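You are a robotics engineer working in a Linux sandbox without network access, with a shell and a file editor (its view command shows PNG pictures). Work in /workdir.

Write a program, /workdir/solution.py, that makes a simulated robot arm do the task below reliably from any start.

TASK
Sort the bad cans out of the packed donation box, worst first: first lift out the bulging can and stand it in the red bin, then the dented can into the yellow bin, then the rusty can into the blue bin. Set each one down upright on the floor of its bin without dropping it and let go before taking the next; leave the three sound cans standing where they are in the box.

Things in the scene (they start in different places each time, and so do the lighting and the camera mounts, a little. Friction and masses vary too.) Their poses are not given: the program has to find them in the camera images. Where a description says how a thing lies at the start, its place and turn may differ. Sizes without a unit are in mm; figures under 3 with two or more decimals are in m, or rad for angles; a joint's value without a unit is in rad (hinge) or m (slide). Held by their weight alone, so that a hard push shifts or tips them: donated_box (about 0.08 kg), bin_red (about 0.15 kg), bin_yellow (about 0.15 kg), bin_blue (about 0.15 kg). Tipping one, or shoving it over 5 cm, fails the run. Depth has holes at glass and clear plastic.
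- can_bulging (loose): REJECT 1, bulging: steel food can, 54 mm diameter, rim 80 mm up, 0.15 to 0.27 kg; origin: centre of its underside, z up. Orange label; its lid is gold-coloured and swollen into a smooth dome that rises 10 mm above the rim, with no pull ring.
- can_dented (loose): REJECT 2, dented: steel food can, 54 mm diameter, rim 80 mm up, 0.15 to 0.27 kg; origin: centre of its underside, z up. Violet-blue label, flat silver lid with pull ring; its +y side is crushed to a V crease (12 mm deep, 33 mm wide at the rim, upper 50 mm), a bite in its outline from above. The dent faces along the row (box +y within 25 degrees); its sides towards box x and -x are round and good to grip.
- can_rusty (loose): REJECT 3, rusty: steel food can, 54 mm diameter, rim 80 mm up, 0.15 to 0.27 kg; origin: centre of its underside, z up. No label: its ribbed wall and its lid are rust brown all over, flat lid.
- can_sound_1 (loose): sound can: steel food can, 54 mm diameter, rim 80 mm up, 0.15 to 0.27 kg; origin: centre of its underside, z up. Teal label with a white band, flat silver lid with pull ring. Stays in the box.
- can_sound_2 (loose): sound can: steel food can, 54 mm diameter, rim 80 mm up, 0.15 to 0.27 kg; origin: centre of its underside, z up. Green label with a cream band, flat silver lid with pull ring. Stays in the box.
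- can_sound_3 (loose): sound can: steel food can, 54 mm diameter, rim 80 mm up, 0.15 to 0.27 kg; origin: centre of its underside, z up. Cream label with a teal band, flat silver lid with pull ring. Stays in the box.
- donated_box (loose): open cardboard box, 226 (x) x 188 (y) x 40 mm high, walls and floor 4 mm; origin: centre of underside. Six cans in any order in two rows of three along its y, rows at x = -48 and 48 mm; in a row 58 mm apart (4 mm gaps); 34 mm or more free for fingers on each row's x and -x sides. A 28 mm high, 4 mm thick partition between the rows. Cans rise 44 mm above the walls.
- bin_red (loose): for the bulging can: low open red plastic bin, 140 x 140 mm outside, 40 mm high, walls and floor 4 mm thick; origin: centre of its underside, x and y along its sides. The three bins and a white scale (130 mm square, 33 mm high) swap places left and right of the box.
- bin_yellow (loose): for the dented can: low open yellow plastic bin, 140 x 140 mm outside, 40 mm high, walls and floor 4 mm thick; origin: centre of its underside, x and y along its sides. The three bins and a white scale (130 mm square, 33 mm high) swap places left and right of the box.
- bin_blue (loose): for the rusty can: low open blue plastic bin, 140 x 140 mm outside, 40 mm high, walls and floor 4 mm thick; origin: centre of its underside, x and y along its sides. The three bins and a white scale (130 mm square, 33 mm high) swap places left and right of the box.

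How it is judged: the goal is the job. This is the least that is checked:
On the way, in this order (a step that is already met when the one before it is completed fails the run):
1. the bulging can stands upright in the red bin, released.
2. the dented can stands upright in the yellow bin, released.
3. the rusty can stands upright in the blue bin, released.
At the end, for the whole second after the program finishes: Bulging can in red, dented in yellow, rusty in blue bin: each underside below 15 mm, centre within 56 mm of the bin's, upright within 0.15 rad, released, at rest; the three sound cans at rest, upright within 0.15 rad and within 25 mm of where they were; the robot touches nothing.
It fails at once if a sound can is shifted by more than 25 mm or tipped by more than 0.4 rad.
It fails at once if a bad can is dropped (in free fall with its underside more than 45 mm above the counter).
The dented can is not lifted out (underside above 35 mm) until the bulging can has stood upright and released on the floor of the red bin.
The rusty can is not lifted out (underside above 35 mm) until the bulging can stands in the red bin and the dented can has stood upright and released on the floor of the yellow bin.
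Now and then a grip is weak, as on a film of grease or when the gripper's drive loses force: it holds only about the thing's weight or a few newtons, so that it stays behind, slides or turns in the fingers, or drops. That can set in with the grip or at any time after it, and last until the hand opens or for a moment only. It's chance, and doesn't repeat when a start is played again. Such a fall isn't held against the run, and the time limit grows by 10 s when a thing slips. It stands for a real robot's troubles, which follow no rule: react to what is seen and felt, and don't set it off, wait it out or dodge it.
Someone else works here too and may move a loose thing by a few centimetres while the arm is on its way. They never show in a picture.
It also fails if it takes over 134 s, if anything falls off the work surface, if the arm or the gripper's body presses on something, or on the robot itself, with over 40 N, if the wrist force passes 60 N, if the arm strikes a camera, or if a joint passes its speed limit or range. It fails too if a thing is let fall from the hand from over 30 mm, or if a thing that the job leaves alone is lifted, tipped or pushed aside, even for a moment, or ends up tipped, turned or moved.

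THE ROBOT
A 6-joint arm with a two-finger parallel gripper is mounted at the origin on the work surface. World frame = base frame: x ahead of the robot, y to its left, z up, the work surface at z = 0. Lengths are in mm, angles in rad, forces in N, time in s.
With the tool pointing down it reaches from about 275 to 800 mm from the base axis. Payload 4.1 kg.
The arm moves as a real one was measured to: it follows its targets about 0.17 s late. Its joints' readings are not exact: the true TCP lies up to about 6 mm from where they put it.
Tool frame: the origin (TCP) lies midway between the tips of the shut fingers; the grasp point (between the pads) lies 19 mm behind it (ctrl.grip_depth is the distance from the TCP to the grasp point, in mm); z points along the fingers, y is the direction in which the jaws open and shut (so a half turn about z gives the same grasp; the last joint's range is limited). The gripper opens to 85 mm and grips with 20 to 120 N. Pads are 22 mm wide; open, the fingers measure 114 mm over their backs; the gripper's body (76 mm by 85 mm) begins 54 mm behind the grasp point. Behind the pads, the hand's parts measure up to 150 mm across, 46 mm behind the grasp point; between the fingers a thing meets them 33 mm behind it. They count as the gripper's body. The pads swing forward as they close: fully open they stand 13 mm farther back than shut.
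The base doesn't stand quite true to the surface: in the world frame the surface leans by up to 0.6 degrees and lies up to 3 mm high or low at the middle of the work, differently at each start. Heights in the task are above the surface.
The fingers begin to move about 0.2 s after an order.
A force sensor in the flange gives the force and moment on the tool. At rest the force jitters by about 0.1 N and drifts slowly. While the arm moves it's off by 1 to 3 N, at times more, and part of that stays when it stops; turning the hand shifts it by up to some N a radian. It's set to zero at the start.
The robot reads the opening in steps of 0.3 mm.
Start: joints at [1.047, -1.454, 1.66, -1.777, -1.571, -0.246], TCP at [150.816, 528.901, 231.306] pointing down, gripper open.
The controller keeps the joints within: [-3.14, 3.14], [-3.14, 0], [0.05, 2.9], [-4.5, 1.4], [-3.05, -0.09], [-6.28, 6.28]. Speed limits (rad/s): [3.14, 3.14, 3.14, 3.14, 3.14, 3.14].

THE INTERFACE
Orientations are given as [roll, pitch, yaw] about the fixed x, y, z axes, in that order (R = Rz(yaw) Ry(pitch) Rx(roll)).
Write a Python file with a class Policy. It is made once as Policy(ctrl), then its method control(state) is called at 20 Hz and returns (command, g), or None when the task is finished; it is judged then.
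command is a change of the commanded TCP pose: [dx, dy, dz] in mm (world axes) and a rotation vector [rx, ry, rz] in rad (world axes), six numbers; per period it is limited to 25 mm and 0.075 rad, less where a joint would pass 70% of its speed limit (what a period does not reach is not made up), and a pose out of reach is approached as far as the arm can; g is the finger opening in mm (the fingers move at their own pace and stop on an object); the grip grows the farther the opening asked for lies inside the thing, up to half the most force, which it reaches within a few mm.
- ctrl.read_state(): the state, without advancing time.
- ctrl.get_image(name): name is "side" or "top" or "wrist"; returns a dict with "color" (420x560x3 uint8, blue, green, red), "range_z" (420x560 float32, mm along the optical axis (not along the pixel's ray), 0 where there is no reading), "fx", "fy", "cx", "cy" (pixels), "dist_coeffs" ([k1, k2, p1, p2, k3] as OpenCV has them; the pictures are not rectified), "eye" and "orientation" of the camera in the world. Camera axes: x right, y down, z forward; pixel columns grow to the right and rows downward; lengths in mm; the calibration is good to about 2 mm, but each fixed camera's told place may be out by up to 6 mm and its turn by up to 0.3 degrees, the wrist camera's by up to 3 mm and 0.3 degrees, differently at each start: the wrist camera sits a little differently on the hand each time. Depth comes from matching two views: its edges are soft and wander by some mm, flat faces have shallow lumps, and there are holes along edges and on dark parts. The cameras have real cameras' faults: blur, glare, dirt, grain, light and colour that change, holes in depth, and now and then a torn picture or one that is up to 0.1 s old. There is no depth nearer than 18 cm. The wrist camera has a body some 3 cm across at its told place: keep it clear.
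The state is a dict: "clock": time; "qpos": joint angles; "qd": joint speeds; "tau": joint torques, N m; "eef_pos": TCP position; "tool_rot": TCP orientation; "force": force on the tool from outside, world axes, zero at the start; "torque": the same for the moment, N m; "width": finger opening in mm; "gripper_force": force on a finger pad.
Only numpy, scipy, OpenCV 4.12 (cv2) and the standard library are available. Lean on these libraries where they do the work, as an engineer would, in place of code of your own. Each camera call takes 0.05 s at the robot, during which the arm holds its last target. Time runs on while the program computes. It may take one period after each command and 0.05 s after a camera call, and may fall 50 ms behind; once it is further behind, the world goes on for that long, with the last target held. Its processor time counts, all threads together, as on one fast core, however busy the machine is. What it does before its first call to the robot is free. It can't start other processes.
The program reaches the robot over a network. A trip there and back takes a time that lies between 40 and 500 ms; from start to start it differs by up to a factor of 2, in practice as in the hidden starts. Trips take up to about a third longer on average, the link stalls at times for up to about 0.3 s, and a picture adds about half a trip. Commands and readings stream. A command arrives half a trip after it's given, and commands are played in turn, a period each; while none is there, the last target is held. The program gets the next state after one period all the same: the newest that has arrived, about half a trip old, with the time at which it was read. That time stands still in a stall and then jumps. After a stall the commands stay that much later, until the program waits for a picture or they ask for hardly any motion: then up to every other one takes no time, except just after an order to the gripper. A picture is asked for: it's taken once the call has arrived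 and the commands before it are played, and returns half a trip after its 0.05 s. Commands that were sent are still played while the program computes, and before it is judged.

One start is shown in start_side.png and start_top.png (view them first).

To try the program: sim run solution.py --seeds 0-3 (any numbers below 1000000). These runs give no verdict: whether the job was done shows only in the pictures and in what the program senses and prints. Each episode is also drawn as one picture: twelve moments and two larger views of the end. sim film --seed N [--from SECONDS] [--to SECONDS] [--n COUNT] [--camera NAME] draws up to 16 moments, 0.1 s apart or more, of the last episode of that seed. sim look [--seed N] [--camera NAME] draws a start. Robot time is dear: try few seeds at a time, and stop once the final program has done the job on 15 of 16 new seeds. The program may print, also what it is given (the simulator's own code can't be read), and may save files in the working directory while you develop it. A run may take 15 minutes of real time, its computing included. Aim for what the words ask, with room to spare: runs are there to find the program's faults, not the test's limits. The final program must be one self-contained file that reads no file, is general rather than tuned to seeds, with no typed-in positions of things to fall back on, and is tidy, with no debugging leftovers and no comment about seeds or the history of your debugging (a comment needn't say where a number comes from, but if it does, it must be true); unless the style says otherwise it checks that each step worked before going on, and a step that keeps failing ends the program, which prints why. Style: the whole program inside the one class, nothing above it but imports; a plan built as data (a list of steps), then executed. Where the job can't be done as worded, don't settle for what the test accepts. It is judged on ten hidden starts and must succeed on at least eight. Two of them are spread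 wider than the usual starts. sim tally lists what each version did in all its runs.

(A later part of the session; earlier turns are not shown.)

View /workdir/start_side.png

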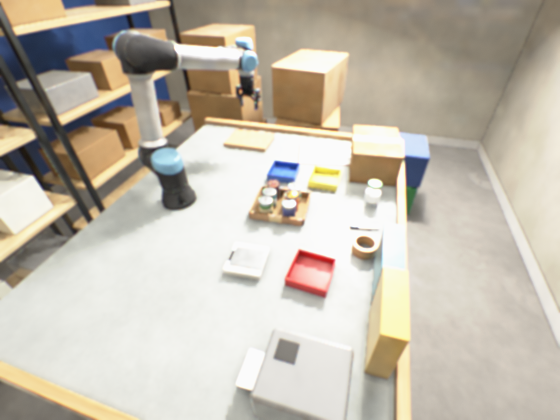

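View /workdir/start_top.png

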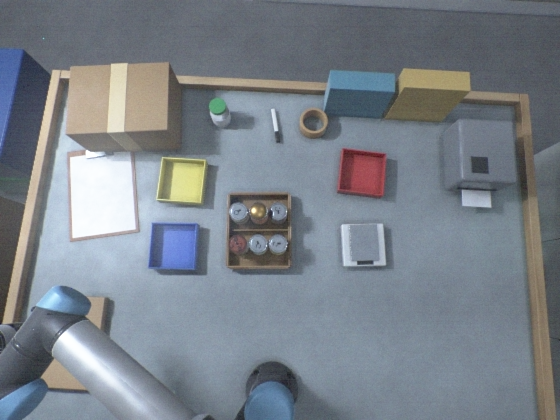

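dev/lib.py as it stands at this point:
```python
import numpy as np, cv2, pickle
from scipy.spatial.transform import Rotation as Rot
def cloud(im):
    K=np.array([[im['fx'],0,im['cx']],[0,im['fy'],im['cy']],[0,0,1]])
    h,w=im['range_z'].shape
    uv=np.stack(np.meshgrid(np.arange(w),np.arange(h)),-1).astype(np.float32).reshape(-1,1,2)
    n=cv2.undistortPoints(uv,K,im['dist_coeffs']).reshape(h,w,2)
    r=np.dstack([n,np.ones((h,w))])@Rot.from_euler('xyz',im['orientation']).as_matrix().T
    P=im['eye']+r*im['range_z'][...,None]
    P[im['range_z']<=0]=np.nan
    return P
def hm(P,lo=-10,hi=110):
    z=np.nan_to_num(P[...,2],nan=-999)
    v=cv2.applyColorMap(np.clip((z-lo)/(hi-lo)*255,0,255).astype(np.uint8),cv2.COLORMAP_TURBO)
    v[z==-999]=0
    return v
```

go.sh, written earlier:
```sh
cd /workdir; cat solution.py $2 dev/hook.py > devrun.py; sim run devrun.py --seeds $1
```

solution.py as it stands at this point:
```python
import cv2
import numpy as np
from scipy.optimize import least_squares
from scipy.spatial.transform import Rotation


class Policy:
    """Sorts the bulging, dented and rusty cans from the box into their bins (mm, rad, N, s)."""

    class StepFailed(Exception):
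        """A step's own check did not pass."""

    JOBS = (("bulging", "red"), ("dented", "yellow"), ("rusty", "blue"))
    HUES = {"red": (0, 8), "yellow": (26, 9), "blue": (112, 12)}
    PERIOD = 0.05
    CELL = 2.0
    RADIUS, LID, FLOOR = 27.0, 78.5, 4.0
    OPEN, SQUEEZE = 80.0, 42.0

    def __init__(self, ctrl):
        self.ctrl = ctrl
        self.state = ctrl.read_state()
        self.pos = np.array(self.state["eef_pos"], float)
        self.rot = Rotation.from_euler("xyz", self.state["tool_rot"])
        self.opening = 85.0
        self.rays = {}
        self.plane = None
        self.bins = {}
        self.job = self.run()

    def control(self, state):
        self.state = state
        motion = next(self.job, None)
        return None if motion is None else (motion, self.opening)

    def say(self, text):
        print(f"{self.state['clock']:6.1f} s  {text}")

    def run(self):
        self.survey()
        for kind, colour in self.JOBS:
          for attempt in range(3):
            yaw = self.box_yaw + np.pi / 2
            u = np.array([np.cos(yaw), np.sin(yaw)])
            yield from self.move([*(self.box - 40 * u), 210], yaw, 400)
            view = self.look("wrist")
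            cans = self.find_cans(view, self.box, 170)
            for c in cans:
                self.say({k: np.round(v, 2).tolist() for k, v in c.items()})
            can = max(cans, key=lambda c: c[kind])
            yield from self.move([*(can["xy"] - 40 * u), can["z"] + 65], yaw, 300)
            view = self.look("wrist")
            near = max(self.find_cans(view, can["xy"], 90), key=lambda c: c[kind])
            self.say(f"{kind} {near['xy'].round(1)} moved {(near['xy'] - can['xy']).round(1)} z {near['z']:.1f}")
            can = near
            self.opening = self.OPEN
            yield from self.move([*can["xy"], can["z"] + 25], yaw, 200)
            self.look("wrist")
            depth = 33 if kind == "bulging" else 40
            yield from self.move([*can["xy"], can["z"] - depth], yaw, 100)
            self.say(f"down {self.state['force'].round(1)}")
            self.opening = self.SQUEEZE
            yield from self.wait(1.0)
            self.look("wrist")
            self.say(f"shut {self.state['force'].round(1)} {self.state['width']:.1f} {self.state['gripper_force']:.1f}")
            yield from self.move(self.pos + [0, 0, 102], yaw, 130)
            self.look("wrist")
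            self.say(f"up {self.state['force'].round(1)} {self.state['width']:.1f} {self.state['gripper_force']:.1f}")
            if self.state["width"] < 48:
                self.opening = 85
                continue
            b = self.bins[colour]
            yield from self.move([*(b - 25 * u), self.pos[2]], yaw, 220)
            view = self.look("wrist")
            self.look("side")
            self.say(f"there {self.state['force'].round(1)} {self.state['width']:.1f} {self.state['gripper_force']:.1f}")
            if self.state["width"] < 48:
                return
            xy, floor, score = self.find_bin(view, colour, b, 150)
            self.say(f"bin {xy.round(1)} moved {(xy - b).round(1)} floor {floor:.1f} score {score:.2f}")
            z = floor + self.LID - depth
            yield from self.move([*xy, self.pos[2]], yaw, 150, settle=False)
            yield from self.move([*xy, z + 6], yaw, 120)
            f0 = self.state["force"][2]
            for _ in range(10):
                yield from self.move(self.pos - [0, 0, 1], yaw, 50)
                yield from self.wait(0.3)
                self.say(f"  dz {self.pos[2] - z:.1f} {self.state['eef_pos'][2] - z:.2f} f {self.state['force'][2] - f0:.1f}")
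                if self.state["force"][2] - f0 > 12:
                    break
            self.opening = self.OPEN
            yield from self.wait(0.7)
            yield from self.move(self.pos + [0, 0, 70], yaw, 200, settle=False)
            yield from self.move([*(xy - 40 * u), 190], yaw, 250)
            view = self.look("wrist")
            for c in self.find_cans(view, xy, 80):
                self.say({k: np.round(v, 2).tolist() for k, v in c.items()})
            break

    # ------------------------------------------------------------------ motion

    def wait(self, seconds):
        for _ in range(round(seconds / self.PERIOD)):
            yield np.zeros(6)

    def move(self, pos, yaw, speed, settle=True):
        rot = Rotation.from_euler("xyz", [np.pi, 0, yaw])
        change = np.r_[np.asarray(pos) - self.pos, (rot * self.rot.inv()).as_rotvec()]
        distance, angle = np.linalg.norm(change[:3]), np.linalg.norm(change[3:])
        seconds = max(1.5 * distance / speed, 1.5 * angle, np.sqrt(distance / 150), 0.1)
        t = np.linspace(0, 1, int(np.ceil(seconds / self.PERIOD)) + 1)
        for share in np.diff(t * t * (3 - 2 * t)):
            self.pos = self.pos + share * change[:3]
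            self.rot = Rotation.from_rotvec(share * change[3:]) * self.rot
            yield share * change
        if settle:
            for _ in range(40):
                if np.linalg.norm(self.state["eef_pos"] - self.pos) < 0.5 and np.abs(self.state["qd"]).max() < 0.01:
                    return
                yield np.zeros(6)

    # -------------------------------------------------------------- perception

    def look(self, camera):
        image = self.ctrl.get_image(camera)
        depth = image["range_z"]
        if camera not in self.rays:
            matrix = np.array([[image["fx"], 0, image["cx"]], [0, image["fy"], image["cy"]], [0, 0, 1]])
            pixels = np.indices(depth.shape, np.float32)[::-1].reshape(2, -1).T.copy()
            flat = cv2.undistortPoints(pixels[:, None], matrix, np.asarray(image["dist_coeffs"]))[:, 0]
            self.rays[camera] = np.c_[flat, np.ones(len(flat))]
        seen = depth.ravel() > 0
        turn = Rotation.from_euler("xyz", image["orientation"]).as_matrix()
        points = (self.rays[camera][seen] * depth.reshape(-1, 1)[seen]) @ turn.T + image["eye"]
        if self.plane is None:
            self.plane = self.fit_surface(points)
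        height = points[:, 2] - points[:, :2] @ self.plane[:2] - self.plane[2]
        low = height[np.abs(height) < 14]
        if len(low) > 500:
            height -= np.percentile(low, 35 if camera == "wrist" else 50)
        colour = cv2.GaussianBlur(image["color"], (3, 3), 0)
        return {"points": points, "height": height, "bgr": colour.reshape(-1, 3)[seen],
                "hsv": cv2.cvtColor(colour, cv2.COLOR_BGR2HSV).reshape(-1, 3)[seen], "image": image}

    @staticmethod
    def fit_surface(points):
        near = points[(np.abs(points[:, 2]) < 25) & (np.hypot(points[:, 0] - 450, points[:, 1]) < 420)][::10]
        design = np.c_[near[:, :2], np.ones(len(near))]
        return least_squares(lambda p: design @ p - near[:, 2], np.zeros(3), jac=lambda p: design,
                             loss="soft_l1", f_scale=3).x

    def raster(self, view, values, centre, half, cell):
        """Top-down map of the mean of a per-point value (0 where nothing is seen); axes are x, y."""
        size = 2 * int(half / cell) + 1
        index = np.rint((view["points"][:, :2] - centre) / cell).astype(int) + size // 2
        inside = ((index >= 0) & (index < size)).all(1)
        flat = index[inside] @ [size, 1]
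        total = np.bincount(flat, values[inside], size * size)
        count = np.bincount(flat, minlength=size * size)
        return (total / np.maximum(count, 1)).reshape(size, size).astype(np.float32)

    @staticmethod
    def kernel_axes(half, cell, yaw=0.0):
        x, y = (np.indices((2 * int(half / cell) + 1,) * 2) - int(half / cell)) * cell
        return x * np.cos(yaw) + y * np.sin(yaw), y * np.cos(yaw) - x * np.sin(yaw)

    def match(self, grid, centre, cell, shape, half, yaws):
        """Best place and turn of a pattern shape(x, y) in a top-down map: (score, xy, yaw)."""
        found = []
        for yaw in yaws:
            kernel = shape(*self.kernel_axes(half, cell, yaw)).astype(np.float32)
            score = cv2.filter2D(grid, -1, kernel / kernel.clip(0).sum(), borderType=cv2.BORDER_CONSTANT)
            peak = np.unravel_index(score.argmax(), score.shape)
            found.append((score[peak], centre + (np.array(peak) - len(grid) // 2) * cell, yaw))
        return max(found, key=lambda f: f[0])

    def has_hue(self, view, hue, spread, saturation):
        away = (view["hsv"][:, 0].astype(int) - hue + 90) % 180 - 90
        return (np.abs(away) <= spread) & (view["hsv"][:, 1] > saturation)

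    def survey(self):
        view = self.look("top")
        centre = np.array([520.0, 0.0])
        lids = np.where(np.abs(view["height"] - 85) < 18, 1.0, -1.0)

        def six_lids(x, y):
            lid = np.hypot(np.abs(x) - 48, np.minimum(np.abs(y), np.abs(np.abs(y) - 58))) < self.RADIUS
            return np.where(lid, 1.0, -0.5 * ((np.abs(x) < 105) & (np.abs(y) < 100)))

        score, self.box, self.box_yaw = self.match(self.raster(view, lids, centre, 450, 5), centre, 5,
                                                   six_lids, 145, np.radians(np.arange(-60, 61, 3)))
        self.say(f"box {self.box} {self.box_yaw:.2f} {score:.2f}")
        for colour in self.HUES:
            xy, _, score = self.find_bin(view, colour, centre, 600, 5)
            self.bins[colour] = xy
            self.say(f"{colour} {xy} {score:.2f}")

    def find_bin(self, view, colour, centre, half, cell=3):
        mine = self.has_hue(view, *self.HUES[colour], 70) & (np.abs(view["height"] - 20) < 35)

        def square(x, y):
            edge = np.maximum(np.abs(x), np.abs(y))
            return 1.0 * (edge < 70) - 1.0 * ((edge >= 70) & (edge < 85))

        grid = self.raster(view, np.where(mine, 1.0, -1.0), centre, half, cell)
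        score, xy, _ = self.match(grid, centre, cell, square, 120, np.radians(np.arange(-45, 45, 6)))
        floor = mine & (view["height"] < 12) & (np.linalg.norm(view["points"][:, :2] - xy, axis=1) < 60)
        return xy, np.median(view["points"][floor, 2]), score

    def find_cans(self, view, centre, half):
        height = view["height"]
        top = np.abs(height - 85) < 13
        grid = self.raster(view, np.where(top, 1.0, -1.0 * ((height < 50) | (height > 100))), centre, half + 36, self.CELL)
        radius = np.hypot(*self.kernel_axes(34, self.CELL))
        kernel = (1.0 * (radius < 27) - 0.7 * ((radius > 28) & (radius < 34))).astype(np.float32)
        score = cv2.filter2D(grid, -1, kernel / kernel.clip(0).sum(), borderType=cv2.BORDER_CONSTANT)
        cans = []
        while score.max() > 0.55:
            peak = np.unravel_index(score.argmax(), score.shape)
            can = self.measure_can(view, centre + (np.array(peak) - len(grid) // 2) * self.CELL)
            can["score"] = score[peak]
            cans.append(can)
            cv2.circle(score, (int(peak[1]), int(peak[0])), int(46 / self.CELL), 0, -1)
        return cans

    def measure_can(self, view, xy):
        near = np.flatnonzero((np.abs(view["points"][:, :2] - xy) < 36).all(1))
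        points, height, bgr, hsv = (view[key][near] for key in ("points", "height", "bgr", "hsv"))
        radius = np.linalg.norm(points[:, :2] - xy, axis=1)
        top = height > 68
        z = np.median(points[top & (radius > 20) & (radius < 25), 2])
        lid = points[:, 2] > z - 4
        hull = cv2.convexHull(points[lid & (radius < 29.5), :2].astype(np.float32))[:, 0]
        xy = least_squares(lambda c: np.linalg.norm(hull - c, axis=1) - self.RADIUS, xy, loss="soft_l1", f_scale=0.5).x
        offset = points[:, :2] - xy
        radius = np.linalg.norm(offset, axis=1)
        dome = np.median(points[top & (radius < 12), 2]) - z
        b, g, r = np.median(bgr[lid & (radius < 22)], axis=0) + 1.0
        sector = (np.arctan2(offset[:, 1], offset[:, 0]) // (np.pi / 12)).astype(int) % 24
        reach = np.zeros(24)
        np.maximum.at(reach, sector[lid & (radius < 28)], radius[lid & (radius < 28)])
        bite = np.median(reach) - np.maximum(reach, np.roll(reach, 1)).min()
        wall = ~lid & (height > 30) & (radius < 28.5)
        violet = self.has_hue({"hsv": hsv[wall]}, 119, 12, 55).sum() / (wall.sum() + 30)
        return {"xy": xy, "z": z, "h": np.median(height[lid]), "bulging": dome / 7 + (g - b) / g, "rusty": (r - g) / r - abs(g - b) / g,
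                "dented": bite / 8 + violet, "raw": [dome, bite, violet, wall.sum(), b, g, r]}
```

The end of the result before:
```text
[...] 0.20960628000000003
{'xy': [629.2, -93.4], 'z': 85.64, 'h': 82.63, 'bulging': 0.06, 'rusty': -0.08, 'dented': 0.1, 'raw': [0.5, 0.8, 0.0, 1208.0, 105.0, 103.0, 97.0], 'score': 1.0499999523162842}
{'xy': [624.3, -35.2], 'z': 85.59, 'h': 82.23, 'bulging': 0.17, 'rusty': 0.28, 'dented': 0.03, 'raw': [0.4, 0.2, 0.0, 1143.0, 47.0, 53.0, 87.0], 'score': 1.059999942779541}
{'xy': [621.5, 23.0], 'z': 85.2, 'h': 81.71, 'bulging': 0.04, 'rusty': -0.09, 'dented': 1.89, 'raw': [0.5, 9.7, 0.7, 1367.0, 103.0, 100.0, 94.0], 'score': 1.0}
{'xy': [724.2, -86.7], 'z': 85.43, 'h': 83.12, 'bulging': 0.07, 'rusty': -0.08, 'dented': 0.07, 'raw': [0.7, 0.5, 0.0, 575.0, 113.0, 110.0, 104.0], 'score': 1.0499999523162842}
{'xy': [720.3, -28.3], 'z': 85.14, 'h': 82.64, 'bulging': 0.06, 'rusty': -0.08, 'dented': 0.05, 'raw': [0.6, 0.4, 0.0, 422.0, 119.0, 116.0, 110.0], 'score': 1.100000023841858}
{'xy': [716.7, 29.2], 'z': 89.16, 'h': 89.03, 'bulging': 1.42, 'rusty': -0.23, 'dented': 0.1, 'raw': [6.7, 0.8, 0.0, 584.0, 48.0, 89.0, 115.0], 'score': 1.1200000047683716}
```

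```bash
cd /workdir; sed -i 's/"dented": bite \/ 8 + violet/"dented": min(bite, 8) \/ 8 + 3 * violet/' solution.py; bash dev/go.sh 1-3 | grep -v "'raw'"
```

```text
seed 1: ran (76.64 s, 0.41 s of it while the program computed)
  peaks (forces smoothed over 0.04 s; joint_speed as a share of its limit): {'wrist_N': 16.28, 'joint_speed': 0.31}
  printed:
       0.0 s  box [670. -20.] 0.05 1.39
       0.0 s  red [ 590. -230.] 1.14
       0.0 s  yellow [350. 345.] 1.30
       0.0 s  blue [ 375. -245.] 1.16
       5.7 s  bulging [717.2  29.4] moved [ 0.4 -0. ] z 89.5
       8.9 s  down [1.1 1.9 0.6]
       9.9 s  shut [1.8 1.9 4.4] 52.4 64.6
      11.8 s  up [ 1.2  1.2 -2.8] 52.4 64.0
      14.7 s  there [ 1.7  2.  -1.6] 52.4 64.0
      14.7 s  bin [ 602. -236.] moved [12. -6.] floor 7.7 score 0.89
      18.1 s    dz 5.0 4.79 f 0.8
      18.8 s    dz 4.0 4.33 f 6.8
      21.2 s    dz 3.0 4.16 f 16.9
      27.6 s  dented [622.1  22.6] moved [ 0.4 -0.8] z 85.3
      30.7 s  down [1.7 2.3 0.1]
      31.7 s  shut [1.3 1.4 3.7] 52.7 63.6
      33.6 s  up [ 0.8  1.5 -1.6] 52.7 63.2
      37.1 s  there [ 1.6  1.  -0.8] 52.7 63.1
      37.1 s  bin [359. 336.] moved [ 9. -9.] floor 8.7 score 0.90
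      40.6 s    dz 5.0 4.89 f 0.5
      41.3 s    dz 4.0 3.89 f 0.9
      42.0 s    dz 3.0 2.90 f 1.1
      42.7 s    dz 2.0 1.89 f 0.7
      43.5 s    dz 1.0 0.90 f 0.7
      44.2 s    dz 0.0 -0.11 f 1.1
      46.6 s    dz -1.0 -0.43 f 12.4
      53.5 s  rusty [624.8 -35.5] moved [0.2 0. ] z 85.3
      56.6 s  down [ 2.1  1.2 -0.2]
      57.6 s  shut [2.1 1.4 3.5] 53.0 64.1
      59.6 s  up [ 2.   1.8 -2.6] 53.0 63.6
      62.8 s  there [ 2.4  1.3 -2.8] 53.0 63.6
      62.8 s  bin [ 384. -257.] moved [  9. -12.] floor 8.4 score 0.89
      66.1 s    dz 5.0 4.85 f 0.2
      66.8 s    dz 4.0 3.85 f 0.1
      67.6 s    dz 3.0 2.85 f 0.2
      68.3 s    dz 2.0 1.85 f 0.1
      69.0 s    dz 1.0 0.85 f -0.1
      69.8 s    dz 0.0 -0.04 f 2.5
      72.2 s    dz -1.0 -0.24 f 18.6
    LOG 25988428
seed 2: ran (75.07 s, 0.47 s of it while the program computed)
  peaks (forces smoothed over 0.04 s; joint_speed as a share of its limit): {'wrist_N': 22.2, 'joint_speed': 0.35}; upsets: ['bin_red was moved 19 mm at 13.0 s']
  printed:
       0.0 s  box [560.  80.] 0.16 1.55
       0.0 s  red [415. 335.] 1.23
       0.0 s  yellow [ 460. -265.] 1.09
       0.0 s  blue [620. 335.] 1.16
       5.1 s  bulging [602.2  87.5] moved [-0.1  0.4] z 91.0
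       8.1 s  down [0.3 0.5 0.8]
       9.1 s  shut [0.6 0.2 3.9] 52.4 64.1
      11.1 s  up [ 0.6  0.2 -2.2] 52.4 63.7
      13.9 s  there [ 1.3 -0.  -2.4] 52.4 63.7
      13.9 s  bin [433. 323.] moved [ 18. -12.] floor 10.2 score 0.78
      17.3 s    dz 5.0 4.86 f -0.6
      18.0 s    dz 4.0 3.87 f -0.2
      20.4 s    dz 3.0 3.50 f 9.4
      22.8 s    dz 2.0 3.34 f 23.2
      29.4 s  dented [613.3  29.8] moved [-0.2  0.5] z 86.4
      32.7 s  down [-0.2  0.3  0.3]
      33.7 s  shut [-0.1  0.7  3.2] 52.7 63.6
      35.7 s  up [ 1.   0.4 -2.6] 52.7 63.3
      39.1 s  there [ 0.6  1.  -2.2] 52.4 67.2
      39.1 s  bin [ 460. -268.] moved [ 0. -3.] floor 6.0 score 0.91
      42.5 s    dz 5.0 4.88 f 0.7
      43.2 s    dz 4.0 3.88 f 0.4
      43.8 s    dz 3.0 2.89 f 0.7
      46.2 s    dz 2.0 2.66 f 13.0
      53.0 s  rusty [591.6 144.1] moved [-0.5  0. ] z 87.1
      56.2 s  down [0.  0.3 0.2]
      57.2 s  shut [-0.2  0.1  2.6] 53.0 64.0
      59.2 s  up [ 0.3  0.9 -3.4] 53.0 63.6
      61.1 s  there [-0.4 -0.2 -3.1] 53.0 63.5
      61.1 s  bin [620. 308.] moved [  0. -27.] floor 11.5 score 0.68
      64.2 s    dz 5.0 4.74 f -0.0
      64.9 s    dz 4.0 3.72 f 0.1
      65.6 s    dz 3.0 2.73 f -0.3
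      66.3 s    dz 2.0 1.72 f -0.4
      66.9 s    dz 1.0 0.73 f -0.9
      67.5 s    dz -0.0 -0.28 f -0.7
      68.3 s    dz -1.0 -0.67 f 5.5
      70.7 s    dz -2.0 -0.84 f 13.7
    LOG 25980999
seed 3: ran (89.21 s, 0.41 s of it while the program computed)
  peaks (forces smoothed over 0.04 s; joint_speed as a share of its limit): {'wrist_N': 16.72, 'joint_speed': 0.34}; upsets: ['bin_red was moved 25 mm at 12.9 s']
  printed:
       0.0 s  box [565. 105.] 0.10 1.47
       0.0 s  red [ 440. -275.] 1.19
       0.0 s  yellow [335. 280.] 1.32
       0.0 s  blue [ 665. -235.] 1.11
       4.9 s  bulging [613.9 114.9] moved [0.3 0.3] z 91.3
       7.9 s  down [-0.7 -0.3 -0.5]
       8.9 s  shut [-1.   0.2  3. ] 52.4 63.7
      10.9 s  up [-0.8 -0.4 -3.1] 52.4 63.0
      14.7 s  there [-1.6  0.7 -3.2] 52.4 63.0
      14.7 s  bin [ 428. -245.] moved [-12.  30.] floor 5.4 score 1.08
      18.7 s    dz 5.0 4.85 f -0.0
      19.4 s    dz 4.0 4.08 f 4.2
      21.8 s    dz 3.0 3.86 f 18.9
      28.4 s  dented [519.6 104.9] moved [-0.  -0.1] z 85.5
      31.6 s  down [-0.5  0.3 -0.2]
      32.6 s  shut [-1.7  0.1  4.9] 52.7 63.1
      34.6 s  up [-0.1  0.3 -3.9] 52.7 63.0
      37.1 s  there [ 0.3 -0.4 -2.9] 52.7 62.9
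      37.1 s  bin [344. 286.] moved [9. 6.] floor 6.0 score 0.96
      40.6 s    dz 5.0 4.86 f -0.3
      41.4 s    dz 4.0 3.87 f -0.4
      42.1 s    dz 3.0 2.86 f -0.1
      42.9 s    dz 2.0 1.86 f -0.4
      43.7 s    dz 1.0 0.86 f 0.5
      44.4 s    dz 0.0 -0.14 f -0.0
      46.8 s    dz -1.0 -0.47 f 13.5
      53.4 s  rusty [514.1 163.3] moved [-0.1  0. ] z 85.5
      56.7 s  down [ 0.   0.1 -0.5]
      57.7 s  shut [1.5 0.3 1.1] 53.7 13.4
      59.7 s  up [-0.3  0.4 -0.1] 42.1 0.0
      63.1 s  rusty [513.9 163.3] moved [0.1 0.1] z 85.6
      66.2 s  down [-1.5  0.3 -0.7]
      67.2 s  shut [-2.1  0.   3.8] 53.0 63.2
      69.4 s  up [ 0.1  0.2 -3.6] 52.7 63.0
      73.4 s  there [-1.3 -0.3 -3.3] 52.7 63.0
      73.4 s  bin [ 668. -232.] moved [3. 3.] floor 9.3 score 0.97
      76.6 s    dz 5.0 4.74 f 0.4
      77.3 s    dz 4.0 3.74 f 0.2
      78.0 s    dz 3.0 2.75 f -0.0
      78.6 s    dz 2.0 1.74 f -0.3
      79.3 s    dz 1.0 0.74 f 0.4
      80.0 s    dz -0.0 -0.04 f 2.1
      82.4 s    dz -1.0 -0.24 f 9.8
      84.8 s    dz -2.0 -0.42 f 17.3
    LOG 25996644
seed 1 drawn, picture: /workdir/pics/film_7_1.png
seed 2 drawn, picture: /workdir/pics/film_7_2.png
seed 3 drawn, picture: /workdir/pics/film_7_3.png
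3 run
```

```bash
cd /workdir/dev; python3 -c "
from lib import *
ims,log=pickle.load(open('r_25980999.pkl','rb'))
w=[i for i in ims if i[0]=='wrist']
t=[np.hstack([w[i][1]['color'],hm(cloud(w[i][1]),-10,160)]) for i in (2,3,4,5,11,12,18,19)]
cv2.imwrite('v.png',np.vstack([np.hstack(t[i:i+2]) for i in range(0,8,2)]))
for st,p,g in log:
    if 36<st['clock']<39.2: print(round(st['clock'],2),st['width'],round(st['gripper_force'],1),st['force'].round(1),st['torque'].round(2))
ims,log=pickle.load(open('r_25996644.pkl','rb'))
for st,p,g in log:
    if 56.7<st['clock']<59.5: print(round(st['clock'],2),g,st['width'],round(st['gripper_force'],1),st['force'].round(1),st['eef_pos'][2].round(1))
"
```

View /workdir/dev/v.png

View /workdir/pics/film_7_2.png

```text
36.08 52.727999999999994 63.3 [ 1.3  0.8 -2.3] [-0.01  0.01  0.02]
36.12 52.727999999999994 63.3 [ 1.2  0.7 -2.3] [-0.02  0.    0.01]
36.17 52.727999999999994 63.3 [ 1.2  0.7 -2.6] [-0.02  0.    0.01]
36.23 52.727999999999994 63.3 [ 1.2  0.6 -2.5] [-0.02 -0.    0.02]
36.28 52.727999999999994 63.3 [ 1.2  1.1 -2.5] [-0.    0.    0.02]
36.33 52.727999999999994 63.3 [ 0.9  1.2 -2.2] [ 0.02 -0.01  0.03]
36.39 52.727999999999994 63.3 [ 0.5  1.3 -2.6] [ 0.02 -0.02  0.01]
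36.44 52.727999999999994 63.3 [-0.3  0.5 -1.9] [ 0.01 -0.03  0.01]
36.49 52.727999999999994 63.3 [-0.1  1.  -1.8] [ 0.02 -0.04  0.02]
36.52 52.727999999999994 63.3 [ 0.8  0.9 -2. ] [ 0.04 -0.02  0.  ]
36.58 52.727999999999994 63.3 [ 1.   0.8 -2.1] [ 0.05 -0.02 -0.  ]
36.62 52.727999999999994 63.3 [ 0.2  0.9 -2. ] [ 0.04 -0.04  0.01]
36.66 52.727999999999994 63.3 [ 0.6  1.3 -1.2] [ 0.03 -0.03  0.02]
36.71 52.727999999999994 63.3 [ 1.2  1.  -1.6] [ 0.02 -0.02  0.01]
36.79 52.727999999999994 63.3 [ 1.4  1.8 -1.9] [ 0.04 -0.01  0.01]
36.84 52.727999999999994 63.3 [ 0.4  1.9 -2.6] [ 0.02 -0.04  0.01]
36.88 52.727999999999994 63.3 [ 1.   0.7 -1.8] [ 0.02 -0.01  0.01]
36.93 52.727999999999994 63.3 [ 0.5  0.7 -1.9] [ 0.01 -0.02 -0.  ]
36.98 52.727999999999994 63.3 [ 0.6  0.9 -1.8] [-0.04 -0.01  0.01]
37.03 52.727999999999994 63.3 [ 0.7  1.2 -1.6] [ 0.03 -0.01  0.02]
37.09 52.727999999999994 63.3 [ 1.8  1.3 -1.3] [ 0.03 -0.04  0.01]
37.13 52.727999999999994 63.3 [ 2.1  1.3 -1.7] [-0.   -0.01  0.02]
37.17 52.727999999999994 63.3 [ 0.7  1.1 -2.3] [ 0.03 -0.02  0.02]
37.23 52.727999999999994 63.3 [ 0.3  2.  -2.4] [ 0.01 -0.03  0.04]
37.28 52.727999999999994 63.3 [ 1.1  0.  -1.2] [-0.01 -0.02  0.01]
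37.34 52.727999999999994 63.3 [ 0.6  2.3 -1.7] [-0.01 -0.01  0.02]
37.39 52.727999999999994 63.2 [ 0.   2.7 -1.6] [-0.01 -0.02  0.04]
37.43 52.727999999999994 63.2 [-0.9  0.6 -1.8] [-0.01 -0.01  0.01]
37.48 52.727999999999994 63.2 [ 0.4  0.7 -1.5] [-0.01 -0.01  0.01]
37.54 52.727999999999994 63.2 [-0.4  1.  -1.2] [-0.03 -0.01  0.02]
37.58 52.727999999999994 63.2 [ 1.9 -0.2 -1.1] [-0.01 -0.01  0.01]
37.59 52.727999999999994 63.2 [ 1.1 -0.9 -1.3] [-0.02 -0.01 -0.01]
37.59 52.727999999999994 63.2 [ 1.1 -0.9 -1.3] [-0.02 -0.01 -0.01]
37.59 52.727999999999994 63.2 [ 1.1 -0.9 -1.3] [-0.02 -0.01 -0.01]
37.59 52.727999999999994 63.2 [ 1.1 -0.9 -1.3] [-0.02 -0.01 -0.01]
37.84 52.727999999999994 63.2 [ 0.3 -0.9 -1. ] [-0.26  0.1   0.01]
37.89 52.727999999999994 63.2 [-0.8 -0.3 -1.1] [-0.19  0.07  0.04]
37.93 52.727999999999994 63.2 [ 0.2  1.1 -1.4] [ 0.04 -0.03  0.01]
37.99 52.727999999999994 63.2 [ 0.2  1.8 -1.4] [ 0.13 -0.09  0.02]
38.02 52.727999999999994 63.2 [ 1.   0.8 -1.5] [ 0.11 -0.05  0.  ]
38.08 52.727999999999994 63.2 [ 0.5  1.  -1.2] [ 0.04 -0.02  0.01]
38.14 52.727999999999994 63.2 [ 0.3  1.3 -2. ] [-0.   -0.01  0.01]
38.19 52.727999999999994 63.2 [ 0.7  1.3 -2.7] [-0.03  0.01 -0.  ]
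38.24 52.727999999999994 63.2 [-0.4  0.4 -0.4] [-0.04 -0.01  0.01]
38.29 52.727999999999994 63.2 [-1.2  0.6 -2.5] [-0.05  0.03  0.03]
38.34 52.727999999999994 63.2 [ 0.3  0.2 -1. ] [-0.05  0.02  0.02]
38.38 52.727999999999994 63.2 [ 0.4  0.7 -1.7] [-0.06  0.01  0.02]
38.44 52.727999999999994 63.6 [ 1.1  0.5 -2. ] [ 0.01 -0.06  0.02]
38.48 52.727999999999994 63.6 [ 0.2  0.9 -3.7] [-0.07  0.03  0.  ]
38.53 53.352 16.4 [ 0.1  1.2 -2.2] [-0.07  0.03  0.02]
38.58 53.352 11.4 [ 0.6  1.  -0.6] [-0.05  0.02  0.01]
38.62 52.416 67.2 [ 0.9  0.6 -1.9] [-0.07  0.02  0.01]
38.69 52.416 67.2 [ 0.   0.5 -1.8] [-0.08  0.03  0.02]
38.7 52.416 67.2 [-0.2  0.4 -1.8] [-0.07  0.03  0.  ]
38.75 52.416 67.2 [-0.2  1.2 -2.1] [-0.09  0.04  0.03]
38.84 52.416 67.2 [-0.5  0.7 -1.9] [-0.1   0.01  0.03]
38.89 52.416 67.2 [-0.   0.4 -2. ] [-0.1   0.03  0.02]
38.92 52.416 67.2 [ 0.3  0.3 -1.9] [-0.08  0.04  0.02]
38.98 52.416 67.2 [ 0.6  1.  -1.9] [-0.06  0.01  0.02]
39.04 52.416 67.2 [ 0.4  1.  -2. ] [-0.05  0.01  0.03]
39.09 52.416 67.2 [ 0.6  1.  -2.2] [-0.05  0.01  0.02]
56.73 42.0 79.872 0.0 [-0.1 -0.  -0.2] 45.6
56.78 42.0 79.872 0.0 [-0.3  0.  -0.3] 45.6
56.83 42.0 79.872 0.0 [-0.3  0.2 -0.1] 45.6
56.85 42.0 79.872 0.0 [-0.2  0.1  0.1] 45.6
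56.92 42.0 79.872 0.0 [-0.2 -0.1 -0.1] 45.5
56.97 42.0 79.872 0.0 [-0.2  0.2 -0.2] 45.5
57.02 42.0 79.872 0.0 [-0.1  0.1 -0.1] 45.5
57.05 42.0 79.55999999999999 0.0 [-0.2 -0.  -0.1] 45.5
57.12 42.0 69.888 0.0 [ 0.1  0.1 -0.2] 45.5
57.17 42.0 62.712 0.0 [-0.1  0.1 -0. ] 45.5
57.23 42.0 53.976 1.8 [-1.8  0.   1.3] 45.5
57.25 42.0 53.04 63.0 [-0.4 -0.4  5.8] 45.7
57.3 42.0 53.04 63.2 [-0.6  0.2  4.6] 45.9
57.38 42.0 53.04 63.2 [-1.   0.1  4.6] 45.9
57.41 42.0 52.727999999999994 62.9 [2.2 0.5 3.4] 45.9
57.45 42.0 52.727999999999994 63.1 [0.6 0.5 3.4] 45.9
57.52 42.0 53.663999999999994 17.6 [1.  0.1 0.7] 45.8
57.56 42.0 53.663999999999994 14.1 [1.  0.5 0.8] 45.8
57.62 42.0 53.663999999999994 13.5 [0.9 0.1 1.2] 45.8
57.67 42.0 53.663999999999994 13.4 [1.5 0.3 1.1] 45.8
58.04 42.0 53.663999999999994 13.4 [1.5 0.2 1.1] 45.8
58.09 42.0 53.663999999999994 13.4 [1.1 0.3 1. ] 45.8
58.13 42.0 53.663999999999994 13.4 [1.1 0.  1.2] 45.8
58.19 42.0 53.663999999999994 13.4 [1.2 0.3 0.8] 45.8
58.23 42.0 53.663999999999994 13.3 [ 0.8  0.3 -0.5] 45.8
58.27 42.0 53.663999999999994 12.9 [-0.   0.2 -1.6] 46.0
58.33 42.0 53.663999999999994 12.6 [ 0.4 -0.2 -2. ] 46.9
58.38 42.0 53.663999999999994 12.1 [-0.   0.4 -2.2] 48.4
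58.42 42.0 53.663999999999994 11.4 [-0.5 -0.  -3.2] 50.3
58.47 42.0 53.663999999999994 10.6 [-0.3  0.3 -2.8] 52.6
58.52 42.0 53.663999999999994 9.5 [-0.1 -0.1 -2.5] 56.1
58.55 42.0 53.663999999999994 8.8 [-0.4  0.3 -1.8] 58.8
58.55 42.0 53.663999999999994 8.8 [-0.4  0.3 -1.8] 58.8
58.67 42.0 53.352 13.3 [-0.8  0.2 -2.8] 69.9
58.73 42.0 53.04 13.4 [-1.1 -0.1 -2.7] 77.3
58.78 42.0 52.104 13.1 [-0.1  0.5 -2.4] 82.4
58.83 42.0 44.61599999999999 0.0 [-0.9  1.  -1.8] 87.0
58.89 42.0 42.12 0.0 [-0.7 -1.1 -0.4] 93.0
58.93 42.0 42.12 0.0 [-0.7  0.5 -0.4] 97.6
58.98 42.0 42.12 0.0 [ 0.6 -0.5 -1.3] 103.4
59.02 42.0 42.12 0.0 [ 0.8 -0.4 -2.1] 108.4
59.08 42.0 42.12 0.0 [ 0.8  0.1 -0.5] 115.2
59.12 42.0 42.12 0.0 [-0.3  0.5 -1.6] 118.9
59.18 42.0 42.12 0.0 [-0.4  0.2 -1.6] 126.1
59.24 42.0 42.12 0.0 [-0.7 -0.1 -0.1] 131.7
59.27 42.0 42.12 0.0 [ 0.   0.5 -0.5] 133.9
59.32 42.0 42.12 0.0 [-0.3 -0.4 -1.3] 137.8
59.38 42.0 42.12 0.0 [ 0.  -0.9 -0.6] 141.5
59.42 42.0 42.12 0.0 [-0.4  0.1 -0.1] 143.9
59.46 42.0 42.12 0.0 [-1.1 -0.3 -0.3] 145.0
```

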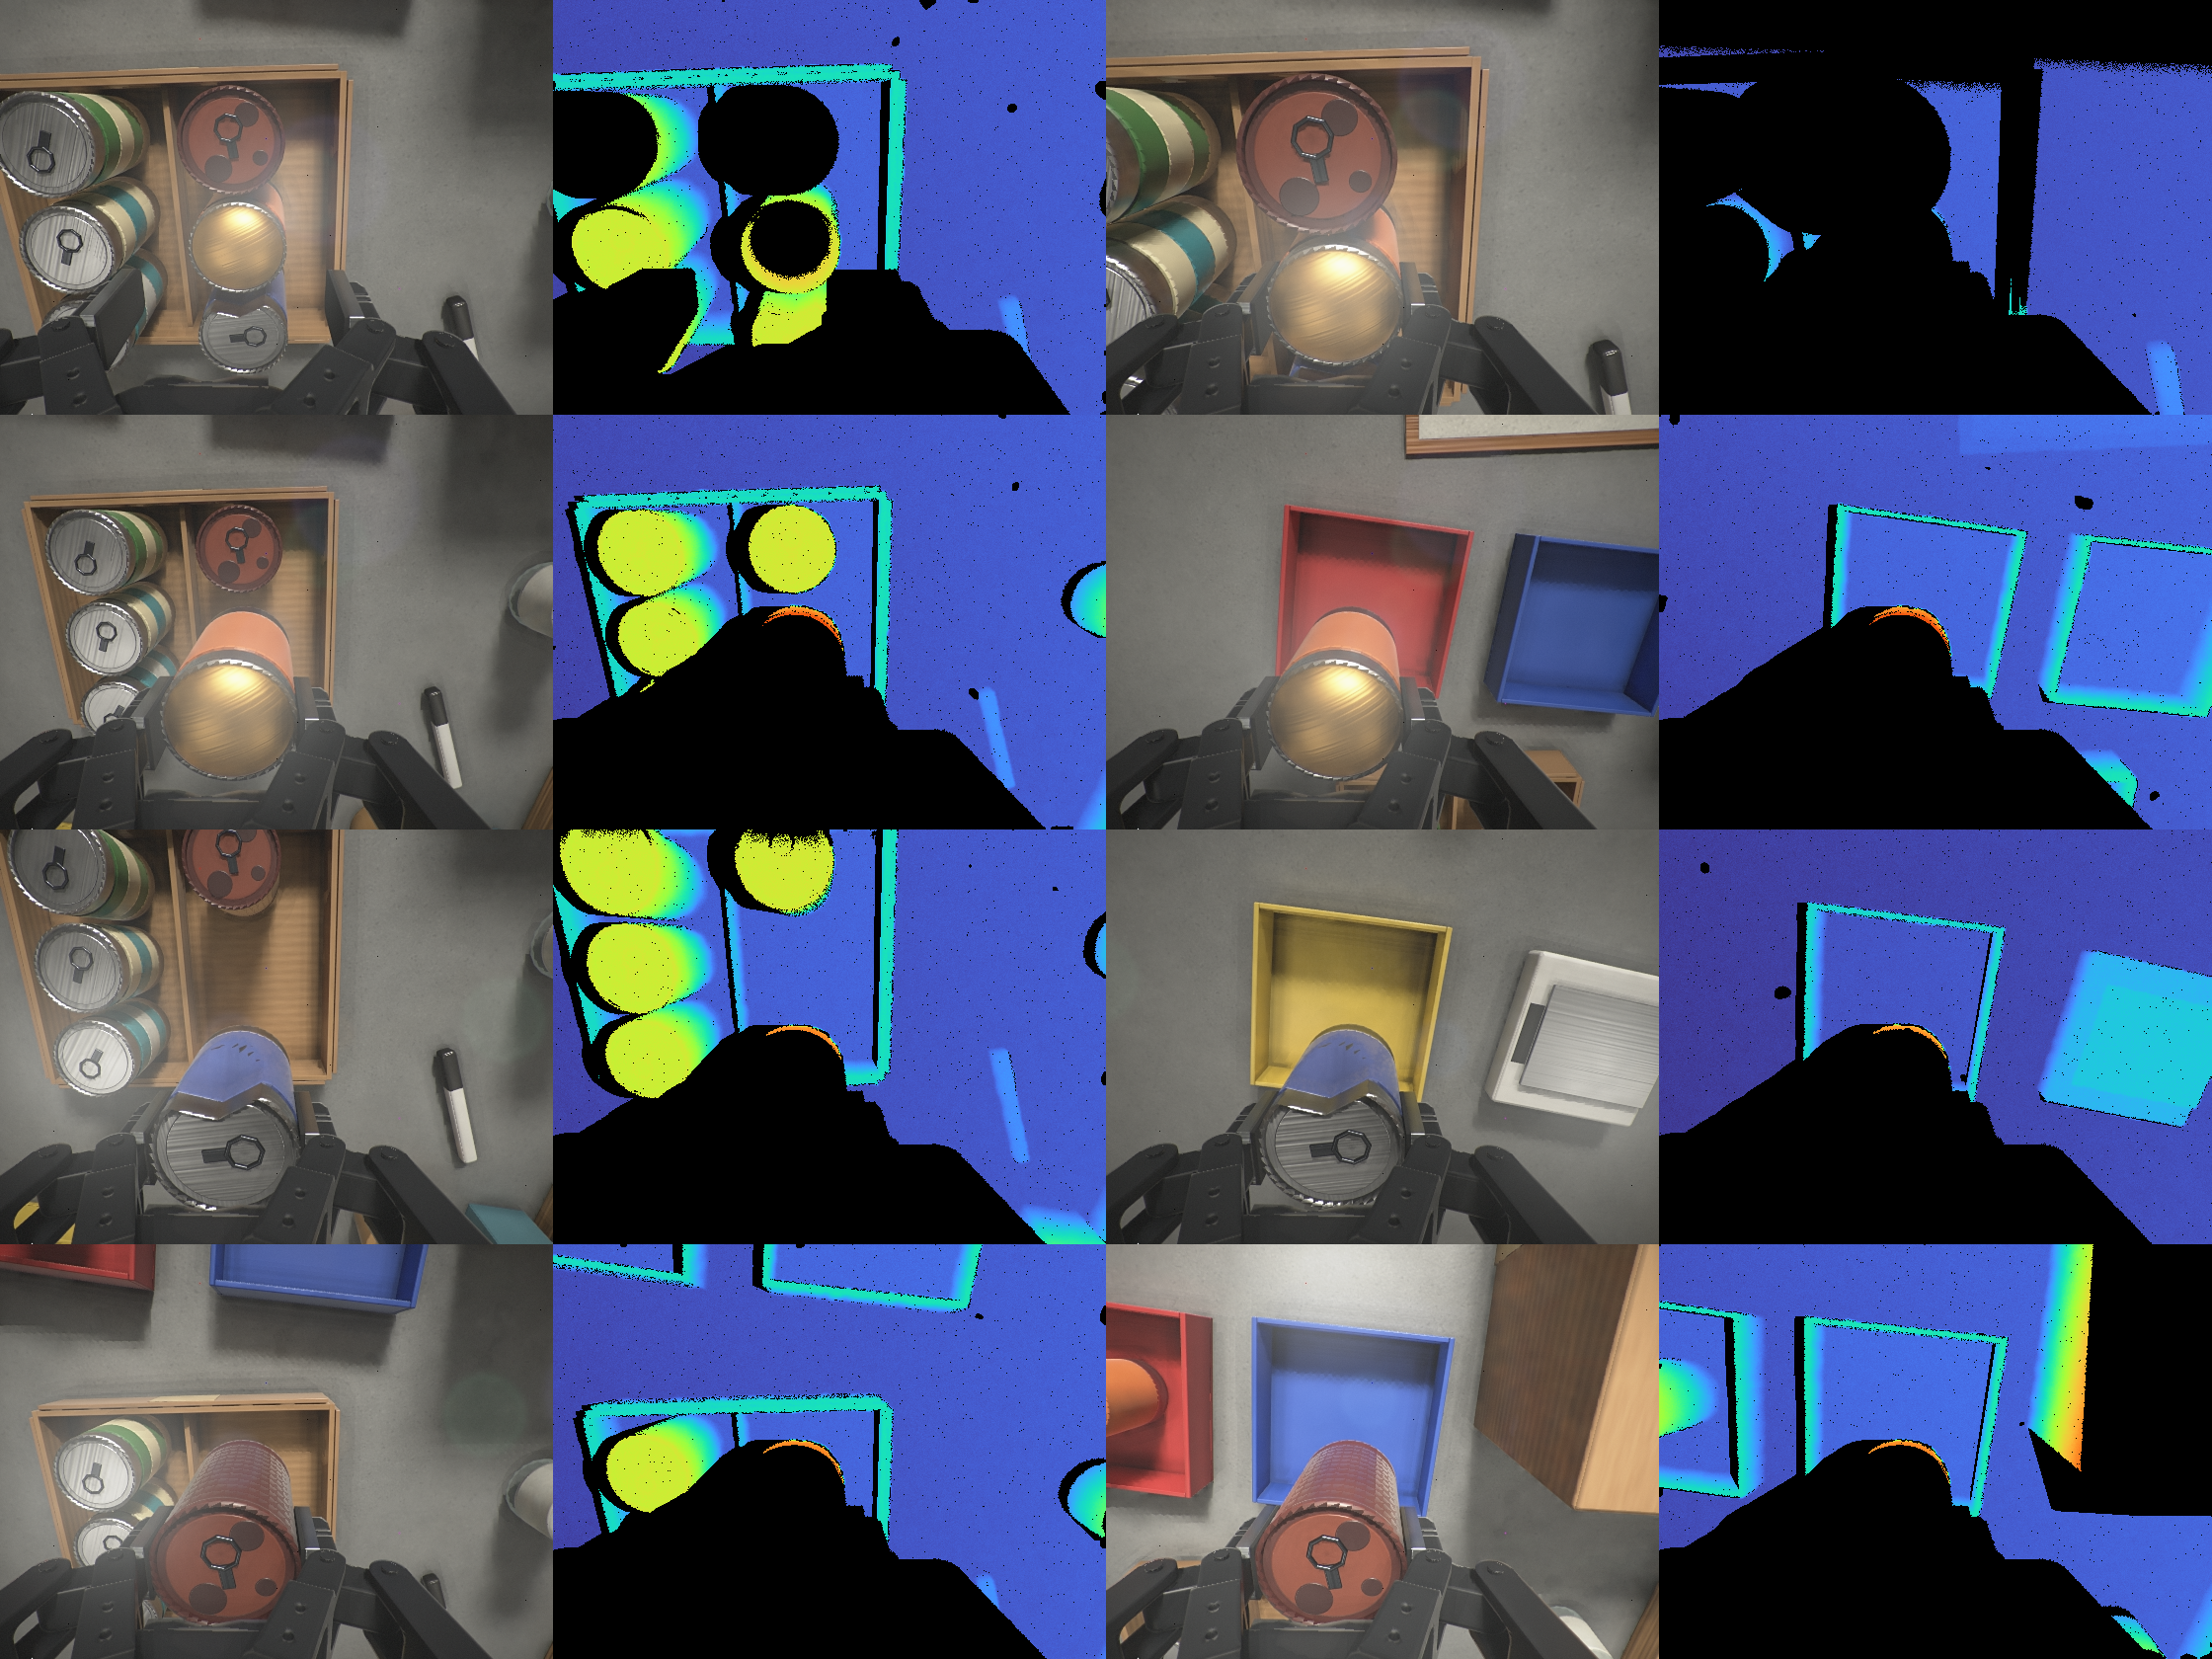

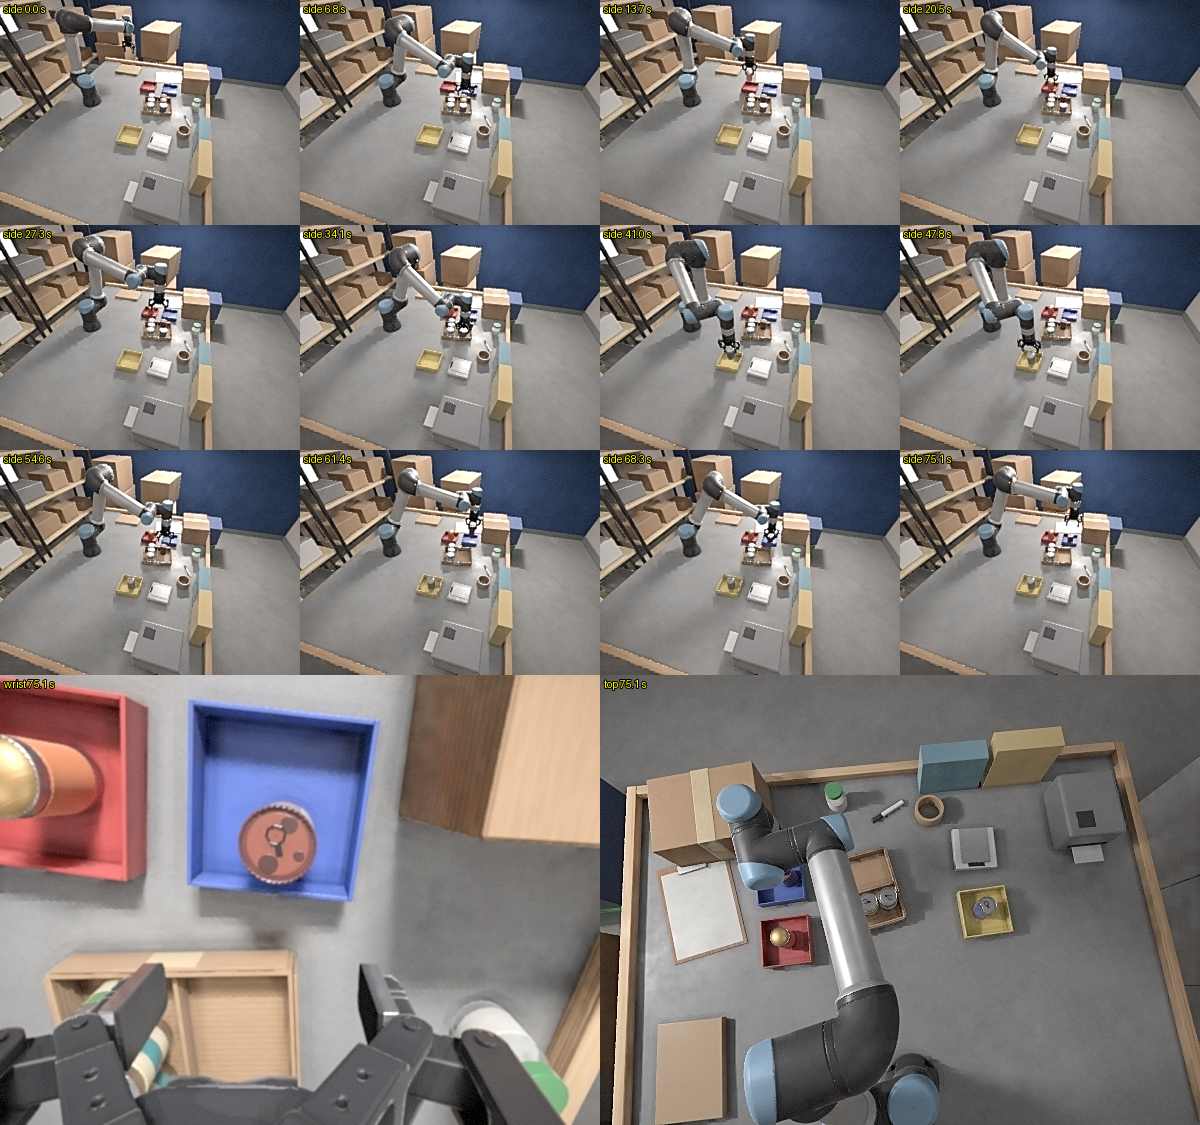

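```bash
cd /workdir/dev; python3 -c "
from lib import *
import glob
for f in sorted(glob.glob('r_*.pkl')):
  ims,log=pickle.load(open(f,'rb'))
  for n,im,st,k in ims:
    if n=='wrist' and st['gripper_force']>5 and st['eef_pos'][2]>120:
        P=cloud(im).reshape(-1,3)-st['eef_pos']; P=P[np.isfinite(P[:,0])]
        r=np.hypot(P[:,0],P[:,1]); m=(r<36)&(P[:,2]>-90)
        print(f,round(st['clock'],1),m.sum(),np.percentile(P[m,2],[0,2,5,10,25,50,90]).round(1),np.percentile(r[m],[5,50,95]).round(1)) if m.any() else print('none')
"
```

```text
r_25980999.pkl 11.1 789 [-89.1 -78.1 -73.6 -73.  -71.  -44.8 -32.3] [25.9 28.4 35.5]
r_25980999.pkl 13.9 559 [-85.9 -67.4 -54.6 -50.2 -45.3 -40.9 -31.8] [26.2 27.9 29.3]
r_25980999.pkl 35.7 351 [-82.8 -66.1 -56.  -46.5 -36.6 -34.2 -32.1] [24.6 27.9 29.3]
r_25980999.pkl 39.1 312 [-89.1 -75.9 -55.4 -47.2 -40.  -37.4 -34.5] [25.4 27.2 28.4]
r_25980999.pkl 59.2 376 [-82.2 -69.2 -51.  -43.3 -36.1 -33.9 -31.6] [25.7 27.7 29.1]
r_25980999.pkl 61.1 356 [-85.  -72.7 -63.2 -48.6 -36.8 -34.4 -32. ] [25.1 27.7 29.2]
r_25988428.pkl 11.8 522 [-88.4 -72.2 -58.7 -51.5 -46.2 -42.3 -32.3] [24.6 26.6 27.4]
r_25988428.pkl 14.7 517 [-88.6 -68.8 -60.9 -53.7 -46.6 -42.9 -32.7] [23.9 26.4 27.2]
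r_25988428.pkl 33.6 329 [-80.7 -61.3 -53.  -42.5 -36.1 -34.2 -32. ] [24.6 26.7 27.9]
r_25988428.pkl 37.1 327 [-68.4 -54.1 -46.9 -42.1 -36.1 -34.  -32.2] [25.3 27.  28. ]
r_25988428.pkl 59.6 340 [-87.9 -60.8 -49.4 -44.  -36.3 -34.1 -32.1] [24.9 26.4 27.5]
r_25988428.pkl 62.8 354 [-89.8 -73.7 -58.5 -49.5 -37.4 -34.5 -32.2] [22.3 26.2 27.4]
r_25996644.pkl 10.9 692 [-89.8 -77.5 -74.1 -73.  -69.2 -44.5 -32.7] [25.7 28.  35.3]
r_25996644.pkl 14.7 549 [-89.4 -75.6 -62.2 -52.1 -46.3 -42.5 -32.4] [25.5 27.3 28.7]
r_25996644.pkl 34.6 505 [-88.4 -77.5 -67.6 -62.6 -60.7 -40.1 -32.5] [24.8 28.3 35.7]
r_25996644.pkl 37.1 345 [-85.  -68.4 -59.3 -48.  -37.7 -34.9 -32.4] [24.6 27.7 29. ]
r_25996644.pkl 69.4 361 [-86.2 -68.1 -50.9 -44.8 -36.2 -34.1 -31.7] [25.5 27.5 28.6]
r_25996644.pkl 73.4 352 [-88.4 -76.4 -54.3 -45.  -37.3 -34.5 -32. ] [24.7 27.2 28.6]
```

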